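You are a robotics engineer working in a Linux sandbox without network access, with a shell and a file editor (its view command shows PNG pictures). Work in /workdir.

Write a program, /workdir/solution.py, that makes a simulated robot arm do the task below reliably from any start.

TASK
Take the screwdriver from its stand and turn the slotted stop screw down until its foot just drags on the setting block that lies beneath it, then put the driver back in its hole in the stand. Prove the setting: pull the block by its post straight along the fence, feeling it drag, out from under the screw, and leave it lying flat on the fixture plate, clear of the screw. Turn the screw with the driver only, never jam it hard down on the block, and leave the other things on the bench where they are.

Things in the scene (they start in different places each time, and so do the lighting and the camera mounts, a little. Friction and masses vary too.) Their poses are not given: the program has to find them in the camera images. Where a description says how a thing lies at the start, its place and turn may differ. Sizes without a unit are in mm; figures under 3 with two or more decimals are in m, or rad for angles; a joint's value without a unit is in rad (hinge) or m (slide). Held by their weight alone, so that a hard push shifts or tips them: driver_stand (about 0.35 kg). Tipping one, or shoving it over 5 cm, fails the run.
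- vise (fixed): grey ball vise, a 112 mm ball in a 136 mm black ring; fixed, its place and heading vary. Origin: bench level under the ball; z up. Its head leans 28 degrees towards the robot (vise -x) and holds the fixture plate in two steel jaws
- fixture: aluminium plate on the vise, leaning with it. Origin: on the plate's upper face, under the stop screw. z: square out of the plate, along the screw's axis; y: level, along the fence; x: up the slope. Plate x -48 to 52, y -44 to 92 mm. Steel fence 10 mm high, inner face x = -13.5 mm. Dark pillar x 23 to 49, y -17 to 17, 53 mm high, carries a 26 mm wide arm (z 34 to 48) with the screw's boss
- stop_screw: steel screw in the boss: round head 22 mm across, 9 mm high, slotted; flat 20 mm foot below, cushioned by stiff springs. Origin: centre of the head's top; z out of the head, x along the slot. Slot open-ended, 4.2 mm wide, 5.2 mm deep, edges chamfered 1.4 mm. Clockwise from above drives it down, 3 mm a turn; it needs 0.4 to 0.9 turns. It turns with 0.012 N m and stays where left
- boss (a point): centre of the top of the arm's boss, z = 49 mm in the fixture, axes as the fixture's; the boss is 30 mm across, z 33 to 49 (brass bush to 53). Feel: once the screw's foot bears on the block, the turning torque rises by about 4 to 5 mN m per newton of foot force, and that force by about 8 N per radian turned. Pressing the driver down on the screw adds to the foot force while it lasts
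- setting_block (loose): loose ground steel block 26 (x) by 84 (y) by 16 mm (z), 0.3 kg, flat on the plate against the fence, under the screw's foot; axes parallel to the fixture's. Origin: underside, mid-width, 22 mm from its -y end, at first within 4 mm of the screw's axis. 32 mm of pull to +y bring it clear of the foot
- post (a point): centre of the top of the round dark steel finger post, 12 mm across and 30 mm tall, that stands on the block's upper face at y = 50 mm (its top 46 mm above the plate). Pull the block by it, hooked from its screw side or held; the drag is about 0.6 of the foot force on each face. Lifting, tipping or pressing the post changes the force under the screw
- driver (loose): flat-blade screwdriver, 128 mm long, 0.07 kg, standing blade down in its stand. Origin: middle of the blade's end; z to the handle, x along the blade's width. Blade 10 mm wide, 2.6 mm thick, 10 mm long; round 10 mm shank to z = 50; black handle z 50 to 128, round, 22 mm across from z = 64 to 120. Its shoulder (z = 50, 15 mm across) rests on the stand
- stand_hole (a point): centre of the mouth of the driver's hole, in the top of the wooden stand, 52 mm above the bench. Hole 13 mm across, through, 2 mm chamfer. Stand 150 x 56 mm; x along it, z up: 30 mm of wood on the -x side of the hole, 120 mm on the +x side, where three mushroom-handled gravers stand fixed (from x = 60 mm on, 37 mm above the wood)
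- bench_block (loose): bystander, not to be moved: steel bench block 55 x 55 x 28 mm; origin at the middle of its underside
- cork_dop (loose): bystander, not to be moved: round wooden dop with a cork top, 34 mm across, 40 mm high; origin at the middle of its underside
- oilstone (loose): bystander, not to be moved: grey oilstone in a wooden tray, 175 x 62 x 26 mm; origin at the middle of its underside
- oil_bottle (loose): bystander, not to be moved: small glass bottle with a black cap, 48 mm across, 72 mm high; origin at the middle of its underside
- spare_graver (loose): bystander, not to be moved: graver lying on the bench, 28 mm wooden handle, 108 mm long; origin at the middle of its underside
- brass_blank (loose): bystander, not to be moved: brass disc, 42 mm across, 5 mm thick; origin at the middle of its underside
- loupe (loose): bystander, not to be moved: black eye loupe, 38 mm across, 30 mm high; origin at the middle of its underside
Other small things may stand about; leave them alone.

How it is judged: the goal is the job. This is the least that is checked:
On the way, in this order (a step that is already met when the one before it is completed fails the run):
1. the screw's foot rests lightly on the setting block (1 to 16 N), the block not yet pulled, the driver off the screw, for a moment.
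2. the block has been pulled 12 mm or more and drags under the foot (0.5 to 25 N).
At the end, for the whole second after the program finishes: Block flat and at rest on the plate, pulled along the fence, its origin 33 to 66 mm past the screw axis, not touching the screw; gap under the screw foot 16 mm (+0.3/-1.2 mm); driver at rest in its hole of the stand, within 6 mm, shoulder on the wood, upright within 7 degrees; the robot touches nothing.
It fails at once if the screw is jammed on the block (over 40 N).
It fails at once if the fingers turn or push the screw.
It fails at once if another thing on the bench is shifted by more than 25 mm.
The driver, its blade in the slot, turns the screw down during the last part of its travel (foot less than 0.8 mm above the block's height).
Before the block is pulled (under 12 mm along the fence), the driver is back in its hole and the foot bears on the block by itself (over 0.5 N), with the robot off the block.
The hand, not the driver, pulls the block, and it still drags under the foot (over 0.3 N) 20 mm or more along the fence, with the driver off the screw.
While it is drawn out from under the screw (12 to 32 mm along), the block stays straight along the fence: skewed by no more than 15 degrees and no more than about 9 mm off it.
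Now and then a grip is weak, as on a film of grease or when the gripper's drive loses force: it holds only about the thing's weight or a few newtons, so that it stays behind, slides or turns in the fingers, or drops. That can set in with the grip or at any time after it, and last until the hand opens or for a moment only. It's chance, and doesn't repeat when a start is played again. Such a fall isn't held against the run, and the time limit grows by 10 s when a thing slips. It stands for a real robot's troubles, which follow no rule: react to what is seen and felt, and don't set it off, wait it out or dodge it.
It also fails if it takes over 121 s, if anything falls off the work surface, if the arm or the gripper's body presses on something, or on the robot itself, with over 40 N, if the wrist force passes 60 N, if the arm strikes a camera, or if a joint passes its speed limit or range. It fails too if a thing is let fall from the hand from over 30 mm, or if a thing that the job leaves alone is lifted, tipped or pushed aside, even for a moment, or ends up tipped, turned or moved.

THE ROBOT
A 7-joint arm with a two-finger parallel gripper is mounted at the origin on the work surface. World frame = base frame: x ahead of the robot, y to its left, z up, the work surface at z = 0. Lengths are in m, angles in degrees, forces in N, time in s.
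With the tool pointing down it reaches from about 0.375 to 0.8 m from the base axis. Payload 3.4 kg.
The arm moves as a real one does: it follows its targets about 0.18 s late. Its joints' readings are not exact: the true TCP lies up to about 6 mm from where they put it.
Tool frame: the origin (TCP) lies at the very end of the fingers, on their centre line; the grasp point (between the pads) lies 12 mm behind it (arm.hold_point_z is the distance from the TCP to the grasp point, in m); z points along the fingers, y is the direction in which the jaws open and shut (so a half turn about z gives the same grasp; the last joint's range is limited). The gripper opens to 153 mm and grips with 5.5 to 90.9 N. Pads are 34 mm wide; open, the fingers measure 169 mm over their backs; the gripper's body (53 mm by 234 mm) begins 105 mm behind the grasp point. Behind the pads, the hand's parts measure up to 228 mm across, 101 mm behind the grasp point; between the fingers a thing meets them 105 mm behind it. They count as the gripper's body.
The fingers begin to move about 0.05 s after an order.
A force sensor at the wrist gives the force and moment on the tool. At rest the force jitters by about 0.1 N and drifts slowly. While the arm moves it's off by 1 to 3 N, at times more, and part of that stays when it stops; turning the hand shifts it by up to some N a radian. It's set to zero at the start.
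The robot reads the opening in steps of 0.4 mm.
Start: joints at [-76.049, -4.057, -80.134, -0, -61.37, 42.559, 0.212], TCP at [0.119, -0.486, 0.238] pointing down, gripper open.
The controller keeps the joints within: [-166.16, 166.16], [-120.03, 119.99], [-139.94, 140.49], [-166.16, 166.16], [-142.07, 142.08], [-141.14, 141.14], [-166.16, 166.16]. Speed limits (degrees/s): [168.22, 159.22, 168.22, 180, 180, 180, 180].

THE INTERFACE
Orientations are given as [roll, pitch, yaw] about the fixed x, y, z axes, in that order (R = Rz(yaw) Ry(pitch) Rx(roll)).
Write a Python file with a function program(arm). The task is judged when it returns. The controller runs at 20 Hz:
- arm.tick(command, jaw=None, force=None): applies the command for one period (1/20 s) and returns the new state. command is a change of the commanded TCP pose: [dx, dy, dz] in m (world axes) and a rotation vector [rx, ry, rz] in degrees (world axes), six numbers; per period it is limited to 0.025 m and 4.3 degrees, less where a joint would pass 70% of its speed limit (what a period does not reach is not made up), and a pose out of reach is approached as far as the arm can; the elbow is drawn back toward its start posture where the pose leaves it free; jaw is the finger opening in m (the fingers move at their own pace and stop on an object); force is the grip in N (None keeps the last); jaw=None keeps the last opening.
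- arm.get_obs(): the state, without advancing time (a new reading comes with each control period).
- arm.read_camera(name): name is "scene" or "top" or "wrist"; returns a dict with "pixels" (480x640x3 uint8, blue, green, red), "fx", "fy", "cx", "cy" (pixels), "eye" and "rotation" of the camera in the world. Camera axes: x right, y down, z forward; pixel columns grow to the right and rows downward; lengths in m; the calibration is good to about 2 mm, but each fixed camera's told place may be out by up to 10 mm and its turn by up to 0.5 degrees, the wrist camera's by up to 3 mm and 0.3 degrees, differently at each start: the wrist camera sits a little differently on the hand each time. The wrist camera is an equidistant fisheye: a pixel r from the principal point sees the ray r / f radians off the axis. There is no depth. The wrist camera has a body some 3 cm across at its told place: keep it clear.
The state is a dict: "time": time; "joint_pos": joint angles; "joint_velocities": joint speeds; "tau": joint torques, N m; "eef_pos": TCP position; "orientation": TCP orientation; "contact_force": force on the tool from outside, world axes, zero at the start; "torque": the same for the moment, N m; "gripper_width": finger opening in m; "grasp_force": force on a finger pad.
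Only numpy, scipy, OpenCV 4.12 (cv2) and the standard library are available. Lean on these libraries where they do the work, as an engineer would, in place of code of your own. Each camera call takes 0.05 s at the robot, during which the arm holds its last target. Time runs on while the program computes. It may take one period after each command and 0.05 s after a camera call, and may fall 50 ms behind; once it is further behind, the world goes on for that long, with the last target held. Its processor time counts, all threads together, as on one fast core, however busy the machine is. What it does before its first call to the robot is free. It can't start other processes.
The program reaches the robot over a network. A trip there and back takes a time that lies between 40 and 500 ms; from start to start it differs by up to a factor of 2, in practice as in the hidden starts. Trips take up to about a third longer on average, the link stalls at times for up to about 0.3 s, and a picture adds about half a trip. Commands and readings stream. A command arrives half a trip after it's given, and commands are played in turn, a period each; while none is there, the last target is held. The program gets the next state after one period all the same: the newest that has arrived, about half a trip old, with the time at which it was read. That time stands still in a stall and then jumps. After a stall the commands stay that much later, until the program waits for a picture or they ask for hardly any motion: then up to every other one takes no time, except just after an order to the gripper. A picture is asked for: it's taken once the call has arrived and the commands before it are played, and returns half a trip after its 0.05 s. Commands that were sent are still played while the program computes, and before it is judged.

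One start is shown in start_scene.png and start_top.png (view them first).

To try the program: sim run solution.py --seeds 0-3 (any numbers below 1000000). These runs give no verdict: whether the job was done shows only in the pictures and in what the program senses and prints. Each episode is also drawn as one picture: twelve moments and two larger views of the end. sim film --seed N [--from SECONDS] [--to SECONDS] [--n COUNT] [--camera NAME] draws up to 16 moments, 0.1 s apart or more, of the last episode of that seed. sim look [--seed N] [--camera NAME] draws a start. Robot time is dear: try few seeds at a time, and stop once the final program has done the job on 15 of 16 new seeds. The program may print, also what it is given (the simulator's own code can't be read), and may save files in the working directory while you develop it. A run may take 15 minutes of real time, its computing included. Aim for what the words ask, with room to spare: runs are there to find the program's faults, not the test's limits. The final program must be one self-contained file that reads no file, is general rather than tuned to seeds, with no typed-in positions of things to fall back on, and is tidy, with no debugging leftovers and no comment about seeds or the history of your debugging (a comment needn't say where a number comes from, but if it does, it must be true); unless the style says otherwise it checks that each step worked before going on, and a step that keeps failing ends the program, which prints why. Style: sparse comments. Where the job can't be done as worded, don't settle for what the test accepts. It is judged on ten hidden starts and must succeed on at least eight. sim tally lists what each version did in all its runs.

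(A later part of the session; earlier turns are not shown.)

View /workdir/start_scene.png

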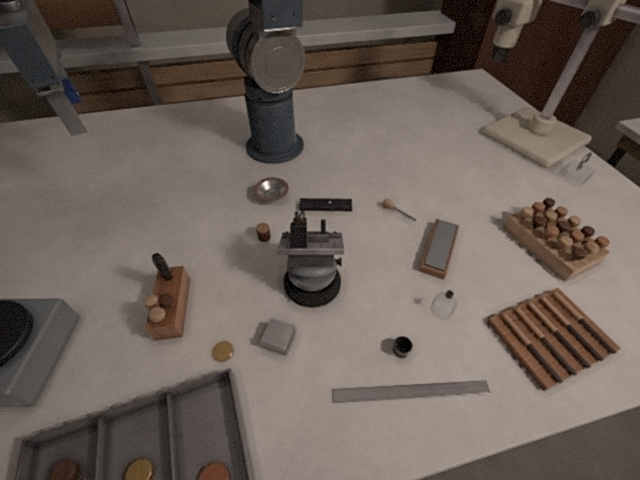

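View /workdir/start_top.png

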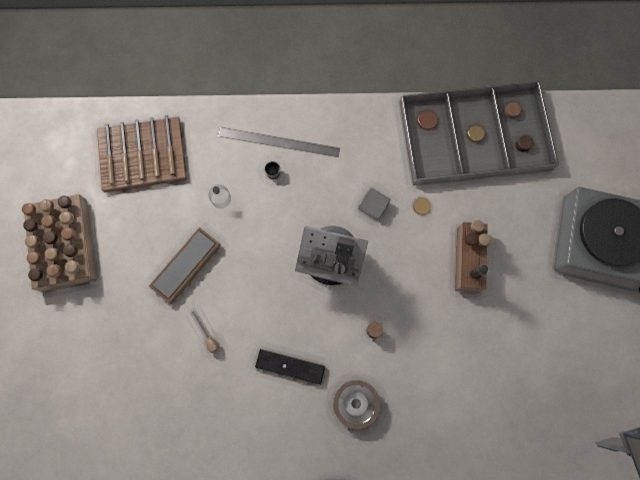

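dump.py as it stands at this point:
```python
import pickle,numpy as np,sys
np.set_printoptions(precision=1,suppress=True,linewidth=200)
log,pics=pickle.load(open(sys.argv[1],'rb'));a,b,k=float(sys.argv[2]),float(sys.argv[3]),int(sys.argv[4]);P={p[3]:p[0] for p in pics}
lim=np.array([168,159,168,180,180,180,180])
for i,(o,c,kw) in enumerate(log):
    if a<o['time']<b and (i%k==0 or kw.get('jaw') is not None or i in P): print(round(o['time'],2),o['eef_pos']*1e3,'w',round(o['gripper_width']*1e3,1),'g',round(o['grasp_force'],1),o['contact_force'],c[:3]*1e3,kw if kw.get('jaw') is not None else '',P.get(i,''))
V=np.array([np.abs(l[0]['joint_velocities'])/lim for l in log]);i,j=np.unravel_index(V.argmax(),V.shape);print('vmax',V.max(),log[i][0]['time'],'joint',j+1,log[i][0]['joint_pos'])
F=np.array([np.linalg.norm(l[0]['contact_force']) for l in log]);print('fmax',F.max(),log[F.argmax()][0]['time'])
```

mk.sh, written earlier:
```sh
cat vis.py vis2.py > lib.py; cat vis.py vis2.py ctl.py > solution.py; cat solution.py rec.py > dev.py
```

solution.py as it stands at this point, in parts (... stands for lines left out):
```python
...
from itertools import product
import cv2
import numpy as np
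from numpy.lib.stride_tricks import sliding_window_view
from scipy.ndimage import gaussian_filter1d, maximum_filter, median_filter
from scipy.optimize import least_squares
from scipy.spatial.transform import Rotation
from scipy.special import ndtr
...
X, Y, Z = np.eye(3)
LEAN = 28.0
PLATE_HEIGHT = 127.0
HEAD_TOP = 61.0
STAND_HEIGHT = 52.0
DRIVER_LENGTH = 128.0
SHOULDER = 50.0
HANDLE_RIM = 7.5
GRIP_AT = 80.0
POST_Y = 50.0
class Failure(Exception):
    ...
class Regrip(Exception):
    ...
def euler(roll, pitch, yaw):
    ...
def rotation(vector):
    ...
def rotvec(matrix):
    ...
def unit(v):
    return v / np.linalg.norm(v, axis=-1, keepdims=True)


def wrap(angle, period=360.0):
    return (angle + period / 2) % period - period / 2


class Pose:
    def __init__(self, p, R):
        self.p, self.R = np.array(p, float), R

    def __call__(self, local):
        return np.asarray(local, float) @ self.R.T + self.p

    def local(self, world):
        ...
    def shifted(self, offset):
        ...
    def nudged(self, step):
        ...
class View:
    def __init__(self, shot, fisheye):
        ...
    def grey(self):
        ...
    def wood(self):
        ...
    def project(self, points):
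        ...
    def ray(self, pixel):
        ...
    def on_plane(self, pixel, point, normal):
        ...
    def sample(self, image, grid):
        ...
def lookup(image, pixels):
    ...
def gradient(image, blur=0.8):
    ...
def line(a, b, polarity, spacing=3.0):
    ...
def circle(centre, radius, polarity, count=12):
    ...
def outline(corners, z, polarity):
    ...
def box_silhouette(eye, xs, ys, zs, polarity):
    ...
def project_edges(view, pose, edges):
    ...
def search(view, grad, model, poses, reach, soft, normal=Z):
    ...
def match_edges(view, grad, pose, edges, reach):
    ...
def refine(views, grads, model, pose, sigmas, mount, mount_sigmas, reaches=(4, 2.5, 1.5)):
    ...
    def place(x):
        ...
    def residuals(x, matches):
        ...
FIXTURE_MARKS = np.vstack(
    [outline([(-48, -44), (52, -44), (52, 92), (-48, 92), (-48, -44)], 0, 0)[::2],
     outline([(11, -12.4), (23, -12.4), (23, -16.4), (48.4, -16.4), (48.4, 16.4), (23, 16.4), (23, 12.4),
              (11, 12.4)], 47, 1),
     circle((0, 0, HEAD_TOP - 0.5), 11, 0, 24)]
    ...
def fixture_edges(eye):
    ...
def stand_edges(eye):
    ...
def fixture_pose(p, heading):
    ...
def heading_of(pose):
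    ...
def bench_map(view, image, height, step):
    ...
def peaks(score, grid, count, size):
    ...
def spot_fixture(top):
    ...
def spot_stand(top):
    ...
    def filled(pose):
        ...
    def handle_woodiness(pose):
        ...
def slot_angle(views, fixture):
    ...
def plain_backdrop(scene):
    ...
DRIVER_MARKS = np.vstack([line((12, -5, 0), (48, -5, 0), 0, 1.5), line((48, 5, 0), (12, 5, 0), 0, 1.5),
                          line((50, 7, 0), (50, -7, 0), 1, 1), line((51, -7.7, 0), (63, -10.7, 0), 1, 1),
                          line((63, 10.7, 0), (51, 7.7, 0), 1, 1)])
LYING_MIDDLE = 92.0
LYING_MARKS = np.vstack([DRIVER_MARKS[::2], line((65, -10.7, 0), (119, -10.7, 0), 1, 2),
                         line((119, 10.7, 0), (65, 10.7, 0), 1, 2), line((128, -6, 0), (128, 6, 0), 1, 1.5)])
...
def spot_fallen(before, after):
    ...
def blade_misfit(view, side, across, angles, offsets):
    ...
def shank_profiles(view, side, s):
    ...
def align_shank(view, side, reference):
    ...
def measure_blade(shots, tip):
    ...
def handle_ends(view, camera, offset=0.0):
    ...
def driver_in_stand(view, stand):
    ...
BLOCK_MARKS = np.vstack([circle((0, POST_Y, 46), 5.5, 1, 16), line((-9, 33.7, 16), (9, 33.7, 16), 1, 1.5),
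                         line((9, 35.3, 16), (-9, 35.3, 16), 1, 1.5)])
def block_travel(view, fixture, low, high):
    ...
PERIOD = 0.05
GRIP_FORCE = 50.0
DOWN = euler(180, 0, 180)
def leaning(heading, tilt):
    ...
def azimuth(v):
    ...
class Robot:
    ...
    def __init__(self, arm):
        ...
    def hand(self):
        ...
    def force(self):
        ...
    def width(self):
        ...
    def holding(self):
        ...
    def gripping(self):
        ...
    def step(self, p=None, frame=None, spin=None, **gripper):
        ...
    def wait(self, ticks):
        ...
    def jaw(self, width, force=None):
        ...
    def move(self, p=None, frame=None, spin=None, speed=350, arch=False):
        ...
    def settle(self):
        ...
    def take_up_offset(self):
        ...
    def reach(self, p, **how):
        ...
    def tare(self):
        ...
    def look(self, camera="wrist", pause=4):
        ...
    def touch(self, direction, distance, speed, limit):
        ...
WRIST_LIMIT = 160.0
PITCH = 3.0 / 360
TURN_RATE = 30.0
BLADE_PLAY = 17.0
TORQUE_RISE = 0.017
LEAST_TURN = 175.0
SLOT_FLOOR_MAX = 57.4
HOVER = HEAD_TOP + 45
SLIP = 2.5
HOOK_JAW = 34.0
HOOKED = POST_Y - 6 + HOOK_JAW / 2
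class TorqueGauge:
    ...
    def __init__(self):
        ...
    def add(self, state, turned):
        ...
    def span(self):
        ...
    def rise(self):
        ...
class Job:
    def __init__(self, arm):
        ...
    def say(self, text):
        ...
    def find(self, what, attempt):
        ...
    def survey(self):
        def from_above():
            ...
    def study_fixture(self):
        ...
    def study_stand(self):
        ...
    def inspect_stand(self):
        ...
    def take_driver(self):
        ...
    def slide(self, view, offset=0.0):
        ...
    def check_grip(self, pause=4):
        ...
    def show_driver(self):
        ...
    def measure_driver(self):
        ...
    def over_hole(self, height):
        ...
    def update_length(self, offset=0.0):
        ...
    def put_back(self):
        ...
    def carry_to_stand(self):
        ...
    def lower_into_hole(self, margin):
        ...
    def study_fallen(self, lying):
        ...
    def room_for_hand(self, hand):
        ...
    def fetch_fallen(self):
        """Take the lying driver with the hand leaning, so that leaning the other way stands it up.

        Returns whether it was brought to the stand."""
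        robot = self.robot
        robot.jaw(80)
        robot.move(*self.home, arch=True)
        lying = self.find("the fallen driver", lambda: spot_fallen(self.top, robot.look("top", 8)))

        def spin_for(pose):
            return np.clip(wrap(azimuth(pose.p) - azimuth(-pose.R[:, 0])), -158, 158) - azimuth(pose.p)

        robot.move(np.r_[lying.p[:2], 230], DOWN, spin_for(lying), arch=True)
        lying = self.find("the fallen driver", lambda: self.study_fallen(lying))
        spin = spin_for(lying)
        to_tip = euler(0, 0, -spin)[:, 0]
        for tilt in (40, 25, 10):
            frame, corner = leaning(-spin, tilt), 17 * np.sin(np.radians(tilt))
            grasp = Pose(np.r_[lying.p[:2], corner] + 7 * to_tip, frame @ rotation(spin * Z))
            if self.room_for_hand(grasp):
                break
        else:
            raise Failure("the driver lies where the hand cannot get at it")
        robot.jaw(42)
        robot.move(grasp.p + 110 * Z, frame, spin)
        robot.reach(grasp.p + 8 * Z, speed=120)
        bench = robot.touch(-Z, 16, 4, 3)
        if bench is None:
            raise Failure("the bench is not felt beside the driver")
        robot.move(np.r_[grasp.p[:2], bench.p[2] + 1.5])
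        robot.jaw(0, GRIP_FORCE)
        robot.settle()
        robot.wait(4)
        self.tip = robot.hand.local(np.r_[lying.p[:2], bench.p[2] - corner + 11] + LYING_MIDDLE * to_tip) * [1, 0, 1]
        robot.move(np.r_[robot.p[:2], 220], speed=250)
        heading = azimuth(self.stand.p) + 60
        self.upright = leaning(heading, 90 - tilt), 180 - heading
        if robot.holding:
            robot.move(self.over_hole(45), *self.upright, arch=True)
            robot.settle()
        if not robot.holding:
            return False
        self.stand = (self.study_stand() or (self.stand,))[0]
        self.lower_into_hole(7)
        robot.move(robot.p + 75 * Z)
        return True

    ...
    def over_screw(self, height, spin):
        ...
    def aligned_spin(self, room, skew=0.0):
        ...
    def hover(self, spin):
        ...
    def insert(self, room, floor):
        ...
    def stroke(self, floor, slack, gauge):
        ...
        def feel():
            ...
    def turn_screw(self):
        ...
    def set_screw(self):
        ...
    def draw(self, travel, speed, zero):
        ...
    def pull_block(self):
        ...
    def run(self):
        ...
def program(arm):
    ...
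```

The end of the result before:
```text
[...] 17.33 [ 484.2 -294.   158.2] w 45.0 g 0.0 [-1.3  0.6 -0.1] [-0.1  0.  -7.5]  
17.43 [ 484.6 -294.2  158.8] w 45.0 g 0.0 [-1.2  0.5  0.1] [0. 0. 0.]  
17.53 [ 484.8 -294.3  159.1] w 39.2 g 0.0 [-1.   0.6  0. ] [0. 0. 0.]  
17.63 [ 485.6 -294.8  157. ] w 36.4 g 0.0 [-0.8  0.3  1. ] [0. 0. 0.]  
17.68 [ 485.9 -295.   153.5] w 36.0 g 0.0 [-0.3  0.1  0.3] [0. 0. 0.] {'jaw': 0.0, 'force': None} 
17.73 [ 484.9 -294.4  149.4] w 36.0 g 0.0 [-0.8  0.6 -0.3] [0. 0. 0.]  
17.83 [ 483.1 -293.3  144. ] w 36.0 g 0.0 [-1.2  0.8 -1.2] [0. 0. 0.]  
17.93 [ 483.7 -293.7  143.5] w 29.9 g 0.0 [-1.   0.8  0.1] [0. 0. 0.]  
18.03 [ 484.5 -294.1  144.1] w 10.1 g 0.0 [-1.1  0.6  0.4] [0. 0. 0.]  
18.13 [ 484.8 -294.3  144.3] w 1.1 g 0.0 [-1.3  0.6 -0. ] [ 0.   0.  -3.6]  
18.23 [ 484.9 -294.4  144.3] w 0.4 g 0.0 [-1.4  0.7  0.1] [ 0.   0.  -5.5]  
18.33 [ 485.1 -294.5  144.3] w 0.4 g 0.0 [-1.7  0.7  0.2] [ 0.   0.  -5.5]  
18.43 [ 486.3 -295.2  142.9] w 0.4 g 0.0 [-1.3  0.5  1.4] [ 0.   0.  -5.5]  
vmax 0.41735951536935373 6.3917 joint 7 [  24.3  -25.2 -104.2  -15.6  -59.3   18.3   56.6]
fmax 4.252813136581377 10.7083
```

```bash
cd /workdir && python3 dump.py d/r_321409.pkl 37 44 3; sim film --seed 2 --from 38 --to 43.4 --n 6
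```

```text
37.01 [ 208.4 -287.6  347.2] w 79.9 g 0.0 [0.2 1.4 0.3] [ 5.8 13.1 -1.1]  
37.15 [ 225.1 -250.5  356.3] w 79.9 g 0.0 [ 1.6  0.3 -0.7] [ 5.8 13.1 -3. ]  
37.31 [ 243.7 -209.   360.6] w 79.9 g 0.0 [0.7 1.1 0.3] [ 5.8 13.1 -4.8]  
37.45 [ 259.9 -171.6  359. ] w 79.9 g 0.0 [-1.5  0.6 -0.2] [ 5.8 13.1 -6.3]  
37.61 [ 278.6 -130.2  351.3] w 79.9 g 0.0 [-0.8  1.5  0.6] [ 5.8 13.1 -7.6]  
37.76 [295.5 -90.7 338.3] w 79.9 g 0.0 [-0.2  1.2 -0.3] [ 5.8 13.1 -8.5]  
37.91 [313.1 -51.5 321. ] w 79.9 g 0.0 [-1.4  1.2  1.3] [ 4.5 10.2 -7. ]  
38.05 [329.8 -14.4 300.9] w 79.9 g 0.0 [-1.   0.6  1.6] [ 2.6  5.8 -4.1]  
38.21 [347.9  26.9 275.1] w 79.9 g 0.0 [-0.8  1.9  0.6] [ 0.6  1.5 -1. ]  
38.36 [361.3  60.1 252.3] w 79.9 g 0.0 [-0.5  2.3  0.6] [0. 0. 0.]  
38.5 [369.6  80.4 238. ] w 79.9 g 0.0 [-1.5  2.1 -0.8] [0. 0. 0.]  
39.06 [375.9  91.2 230.7] w 79.9 g 0.0 [-1.6  1.   0.1] [0. 0. 0.] {'jaw': 0.042, 'force': None} wrist
39.17 [375.8  91.5 230.3] w 79.9 g 0.0 [-1.5  1.1 -0.2] [-0.2  0.1 -4. ]  
39.31 [375.7  91.7 230.1] w 79.9 g 0.0 [-1.5  1.   0. ] [-0.5  0.3 -9.9]  
39.47 [376.3  92.8 229.4] w 57.6 g 0.0 [-1.2  1.4  0.4] [-0.5  0.3 -9.9]  
39.61 [377.3  95.8 221.6] w 42.8 g 0.0 [-1.3  2.   1.3] [-0.5  0.3 -9.9]  
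39.76 [373.6  96.4 199.1] w 42.1 g 0.0 [-1.   2.3  0.7] [-0.2  0.1 -4. ]  
39.92 [368.6  94.8 166.4] w 42.1 g 0.0 [-2.5  0.5  0.9] [ 0.   0.  -2.3]  
40.07 [367.1  93.6 137.1] w 42.1 g 0.0 [-2.2 -0.2  0.1] [ 0.   0.  -5.7]  
40.21 [366.9  93.3 120.5] w 42.1 g 0.0 [-1.9 -0.2 -1.2] [ 0.   0.  -5.7]  
40.37 [369.4  93.9 114.5] w 42.1 g 0.0 [-1.1  0.4  0.6] [ 0.   0.  -5.7]  
40.52 [371.5  94.4 103.4] w 42.1 g 0.0 [-1.3  0.8  0.9] [ 0.   0.  -5.7]  
40.66 [370.1  96.4  88. ] w 42.1 g 0.0 [-1.4  1.4 -0.3] [ 0.   0.  -5.7]  
40.82 [370.4  95.7  73. ] w 42.1 g 0.0 [-1.5  0.9  1. ] [ 0.   0.  -3.4]  
40.97 [370.6  95.1  56.7] w 42.1 g 0.0 [-1.2  0.7  0.1] [0. 0. 0.]  
41.11 [369.9  95.2  40.2] w 42.1 g 0.0 [-1.7  0.6  0.3] [0. 0. 0.]  
41.27 [369.   95.8  25.6] w 42.1 g 13.3 [-0.9 -7.  25.5] [0. 0. 0.]  
41.42 [369.8  98.9  24.6] w 42.1 g 23.1 [-5.6 -7.9 46.4] [0. 0. 0.]  
41.57 [369.9  99.   24.6] w 42.1 g 24.3 [-7.  -7.5 48.8] [0. 0. 0.]  
41.72 [369.9  99.   24.5] w 42.1 g 25.0 [-8.  -8.5 50.3] [0. 0. 0.]  
41.86 [370.   99.1  24.5] w 42.1 g 25.0 [-7.6 -8.  50.3] [0. 0. 0.]  
42.02 [370.   99.2  24.5] w 42.1 g 24.8 [-7.1 -7.1 49.8] [0. 0. 0.]  
42.17 [370.   99.2  24.5] w 42.1 g 24.9 [-7.5 -8.2 50.1] [0. 0. 0.]  
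42.32 [370.1  99.3  24.5] w 42.1 g 24.8 [-6.9 -7.5 50. ] [0. 0. 0.]  
42.47 [370.1  99.3  24.5] w 42.1 g 24.8 [-7.4 -8.2 50.1] [0. 0. 0.]  
42.62 [370.1  99.3  24.5] w 42.1 g 24.8 [-7.9 -8.9 49.9] [0. 0. 0.]  
42.77 [370.1  99.4  24.5] w 42.1 g 24.8 [-6.9 -8.  50. ] [0. 0. 0.]  
42.92 [370.1  99.4  24.5] w 42.1 g 24.7 [-7.1 -8.1 49.9] [0. 0. 0.]  
43.07 [370.1  99.4  24.5] w 42.1 g 24.7 [-7.4 -8.3 49.8] [-0.  -1.4 -1.9]  
43.22 [370.2  99.4  24.6] w 42.1 g 24.7 [-7.2 -8.3 49.7] [0. 0. 0.]  
vmax 0.5986016834336774 39.8583 joint 1 [ -10.2  -31.6 -110.3   18.6  -71.8   28.1  -82.9]
fmax 51.77860009103623 41.7583
picture: /workdir/pics/part_2_2.png
```

View /workdir/pics/part_2_2.png

```bash
cd /workdir && python3 - <<E
import pickle,cv2
log,pics=pickle.load(open('d/r_321409.pkl','rb'))
print([(p[0],p[3]) for p in pics][-4:], type(pics[-1][1]), type(pics[-1][2]))
import numpy as np
def im(p):
    for x in p:
        if isinstance(x,dict): return x['pixels']
cv2.imwrite('m.png',np.hstack([im(pics[-2]),im(pics[-1])]))
E
grep -n "def spot_fallen" -A32 vis2.py vis.py; grep -n LYING vis*.py
```

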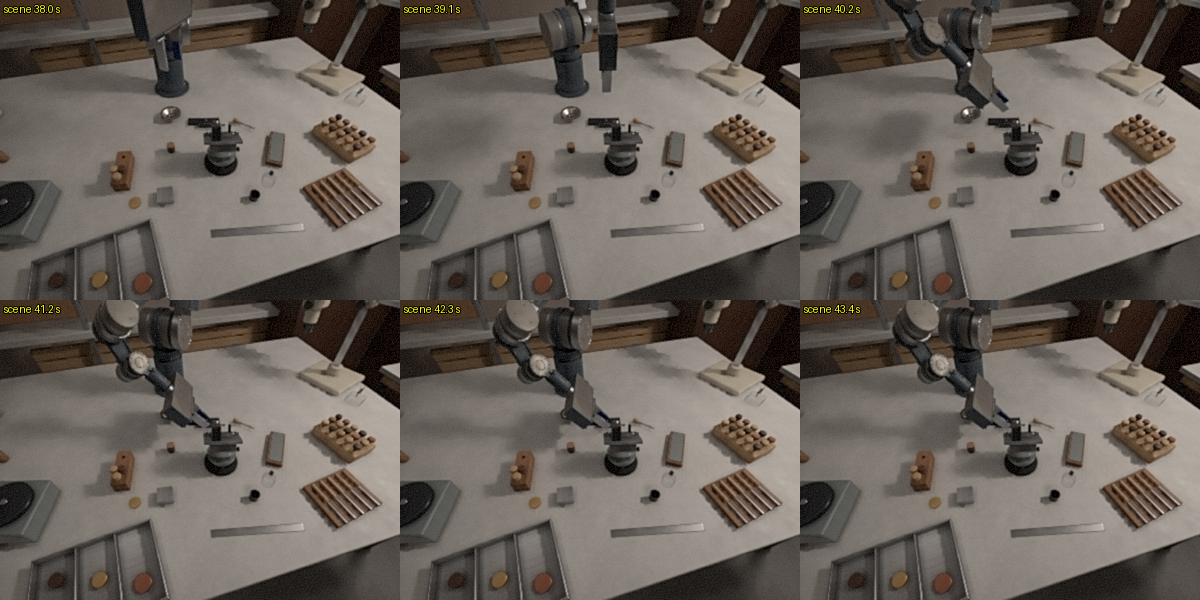

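```text
[('wrist', 394), ('wrist', 470), ('top', 534), ('wrist', 592)] <class 'dict'> <class 'dict'>
vis2.py:109:def spot_fallen(before, after):
vis2.py-110-    """The pose of the driver lying on the bench, from what is new in the top camera's picture."""
vis2.py-111-    change = np.log((after.grey + 10) / (before.grey + 10))
vis2.py-112-    change -= np.median(change)
vis2.py-113-    flat, grid = bench_map(after, -change, 11, 5)
vis2.py-114-    grad = gradient(100 * np.minimum(change, 0.3))
vis2.py-115-    score, pose = max((search(after, grad, lambda eye: LYING_MARKS, [Pose(p, euler(0, 0, h)) for h in range(0, 360, 8)],
vis2.py-116-                              14, 5) for p in peaks(cv2.blur(flat, (7, 7)), grid, 3, 15)), key=lambda f: f[0])
vis2.py-117-    return pose if score > 0.5 else None
vis2.py-118-
vis2.py-119-
vis2.py-120-def blade_misfit(view, side, across, angles, offsets):
vis2.py-121-    """How badly a blade at each angle and sideways offset explains the brightness across it."""
vis2.py-122-    s = np.arange(-10, 10.1, 0.5)
vis2.py-123-    y, x = np.meshgrid(s, np.arange(2.5, 8, 0.5))
vis2.py-124-    profile = view.sample(view.pixels, side(np.dstack([x, y, 0 * x]))).mean(0)
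vis2.py-125-    corners = np.array([5 + 1.3j, 5 - 1.3j, -5 + 1.3j, -5 - 1.3j]) * np.exp(1j * np.radians(across - angles))[:, None]
vis2.py-126-    half = corners.real.max(1)
vis2.py-127-    ridge = corners.real[np.arange(len(angles)), corners.imag.argmax(1)]
vis2.py-128-    blur = 0.85 * np.linalg.norm(side.p - view.pose.p) / view.focal[0]
vis2.py-129-    left, mid, right = (ndtr((s - offsets[:, None] - edge[:, None, None]) / blur) for edge in (-half, ridge, half))
vis2.py-130-    basis = np.stack([left - mid, mid - right, np.ones_like(mid), s / 10 + 0 * mid], axis=-1)
vis2.py-131-    normal = basis.swapaxes(-1, -2) @ basis + np.diag([0.03, 0.03, 0, 0])
vis2.py-132-    fit = basis @ np.linalg.solve(normal, basis.swapaxes(-1, -2) @ profile)
vis2.py-133-    return np.sum((profile - fit) * profile, axis=(-1, -2))
vis2.py-134-
vis2.py-135-
vis2.py-136-def shank_profiles(view, side, s):
vis2.py-137-    """Brightness across the shank, around 20 and 38 mm from the blade's end."""
vis2.py-138-    y, x = np.meshgrid(s, np.arange(12, 47))
vis2.py-139-    patch = np.sqrt(view.sample(view.grey, side(np.dstack([x, y, 0 * x]))).clip(0))
vis2.py-140-    return np.array([patch[:17].mean(0), patch[18:].mean(0)])
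vis2.py-141-
vis2.py:103:LYING_MIDDLE = 92.0
vis2.py:104:LYING_MARKS = np.vstack([DRIVER_MARKS[::2], line((65, -10.7, 0), (119, -10.7, 0), 1, 2),
vis2.py:106:LYING_MARKS[:, 0] -= LYING_MIDDLE
vis2.py:115:    score, pose = max((search(after, grad, lambda eye: LYING_MARKS, [Pose(p, euler(0, 0, h)) for h in range(0, 360, 8)],
```

View /workdir/m.png

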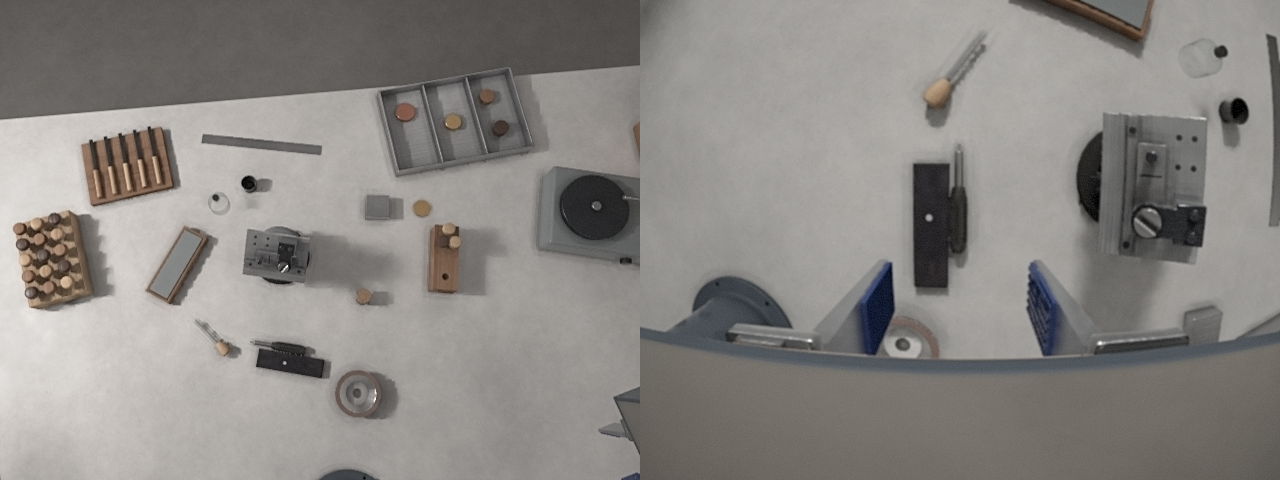

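```bash
cd /workdir && python3 - <<E
s=open('ctl.py').read()
old='''        robot.reach(grasp.p + 8 * Z, speed=120)
        bench = robot.touch(-Z, 16, 4, 3)
        if bench is None:
            raise Failure("the bench is not felt beside the driver")
'''
new='''        robot.reach(grasp.p + 30 * Z, speed=150)
        blocked = robot.touch(-Z, 23, 10, 3)
        bench = None if blocked else robot.touch(-Z, 15, 4, 3)
        if bench is None:
            robot.move(robot.p + 80 * Z)
            raise Failure("the fingers cannot get down to the bench beside the driver")
'''
assert old in s
open('ctl.py','w').write(s.replace(old,new))
E
grep -n "class Pose" -A28 vis.py; sh mk.sh; sim run solution.py --seeds 200-203
```

```text
59:class Pose:
60-    def __init__(self, p, R):
61-        self.p, self.R = np.array(p, float), R
62-
63-    def __call__(self, local):
64-        return np.asarray(local, float) @ self.R.T + self.p
65-
66-    def local(self, world):
67-        return (world - self.p) @ self.R
68-
69-    def shifted(self, offset):
70-        return Pose(self.p + offset, self.R)
71-
72-    def nudged(self, step):
73-        """Moved by a shift and a rotation vector, both in its own axes."""
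74-        return Pose(self(step[:3]), self.R @ rotation(step[3:]))
75-
76-
77-# ---------------------------------------------------------------- pictures and edge models
78-
79-class View:
80-    def __init__(self, shot, fisheye):
81-        self.pixels = shot["pixels"].astype(np.float32)
82-        self.focal = np.array([shot["fx"], shot["fy"]])
83-        self.centre = np.array([shot["cx"], shot["cy"]])
84-        self.told = self.pose = Pose(np.asarray(shot["eye"]) * 1e3, euler(*shot["rotation"]))
85-        self.fisheye = fisheye
86-
87-    @property
seed 200: ran (85.26 s, 1.18 s of it while the program computed)
  peaks (forces smoothed over 0.04 s; joint_speed as a share of its limit): {'wrist_N': 15.62, 'joint_speed': 0.48}
  printed:
     23.7 s: blade at -68 degrees, 0.2 mm off the fingers' axis
     37.2 s: screw turned 162 degrees, torque up by -1 mN m
     52.0 s: screw turned 339 degrees, torque up by 14 mN m
     61.5 s: screw turned 363 degrees, torque up by 23 mN m
     79.6 s: the block drags with 5.1 N
     83.8 s: drag 4.9 N at 22 mm, 0.6 N at 42 mm; the block lies at 46 mm
     83.8 s: done
seed 201: ran (82.97 s, 1.23 s of it while the program computed)
  peaks (forces smoothed over 0.04 s; joint_speed as a share of its limit): {'wrist_N': 15.37, 'joint_speed': 0.43}
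  printed:
     23.3 s: blade at 62 degrees, 0.4 mm off the fingers' axis
     36.2 s: screw turned 155 degrees, torque up by -7 mN m
     50.9 s: screw turned 338 degrees, torque up by 8 mN m
     60.8 s: screw turned 374 degrees, torque up by 25 mN m
     77.4 s: the block drags with 4.7 N
     81.6 s: drag 4.0 N at 22 mm, 1.0 N at 42 mm; the block lies at 46 mm
     81.6 s: done
seed 202: ran (103.05 s, 1.57 s of it while the program computed)
  peaks (forces smoothed over 0.04 s; joint_speed as a share of its limit): {'wrist_N': 24.19, 'joint_speed': 0.53}
  printed:
     15.7 s: the grip has gone weak; putting the driver back
     50.5 s: blade at -16 degrees, 0.4 mm off the fingers' axis
     67.0 s: screw turned 255 degrees, torque up by -3 mN m
     79.2 s: screw turned 354 degrees, torque up by 19 mN m
     97.3 s: the block drags with 4.8 N
    101.6 s: drag 3.8 N at 22 mm, 0.7 N at 42 mm; the block lies at 46 mm
    101.6 s: done
seed 203: ran (73.08 s, 1.24 s of it while the program computed)
  peaks (forces smoothed over 0.04 s; joint_speed as a share of its limit): {'wrist_N': 16.85, 'joint_speed': 0.58}
  printed:
     23.6 s: blade at -6 degrees, 0.5 mm off the fingers' axis
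     37.0 s: screw turned 160 degrees, torque up by 3 mN m
     50.2 s: screw turned 285 degrees, torque up by 19 mN m
     67.6 s: the block drags with 5.5 N
     71.7 s: drag 4.6 N at 22 mm, 0.7 N at 42 mm; the block lies at 46 mm
     71.7 s: done
seed 200 drawn, picture: /workdir/pics/film_69_200.png
seed 201 drawn, picture: /workdir/pics/film_69_201.png
seed 202 drawn, picture: /workdir/pics/film_69_202.png
seed 203 drawn, picture: /workdir/pics/film_69_203.png
4 run
```

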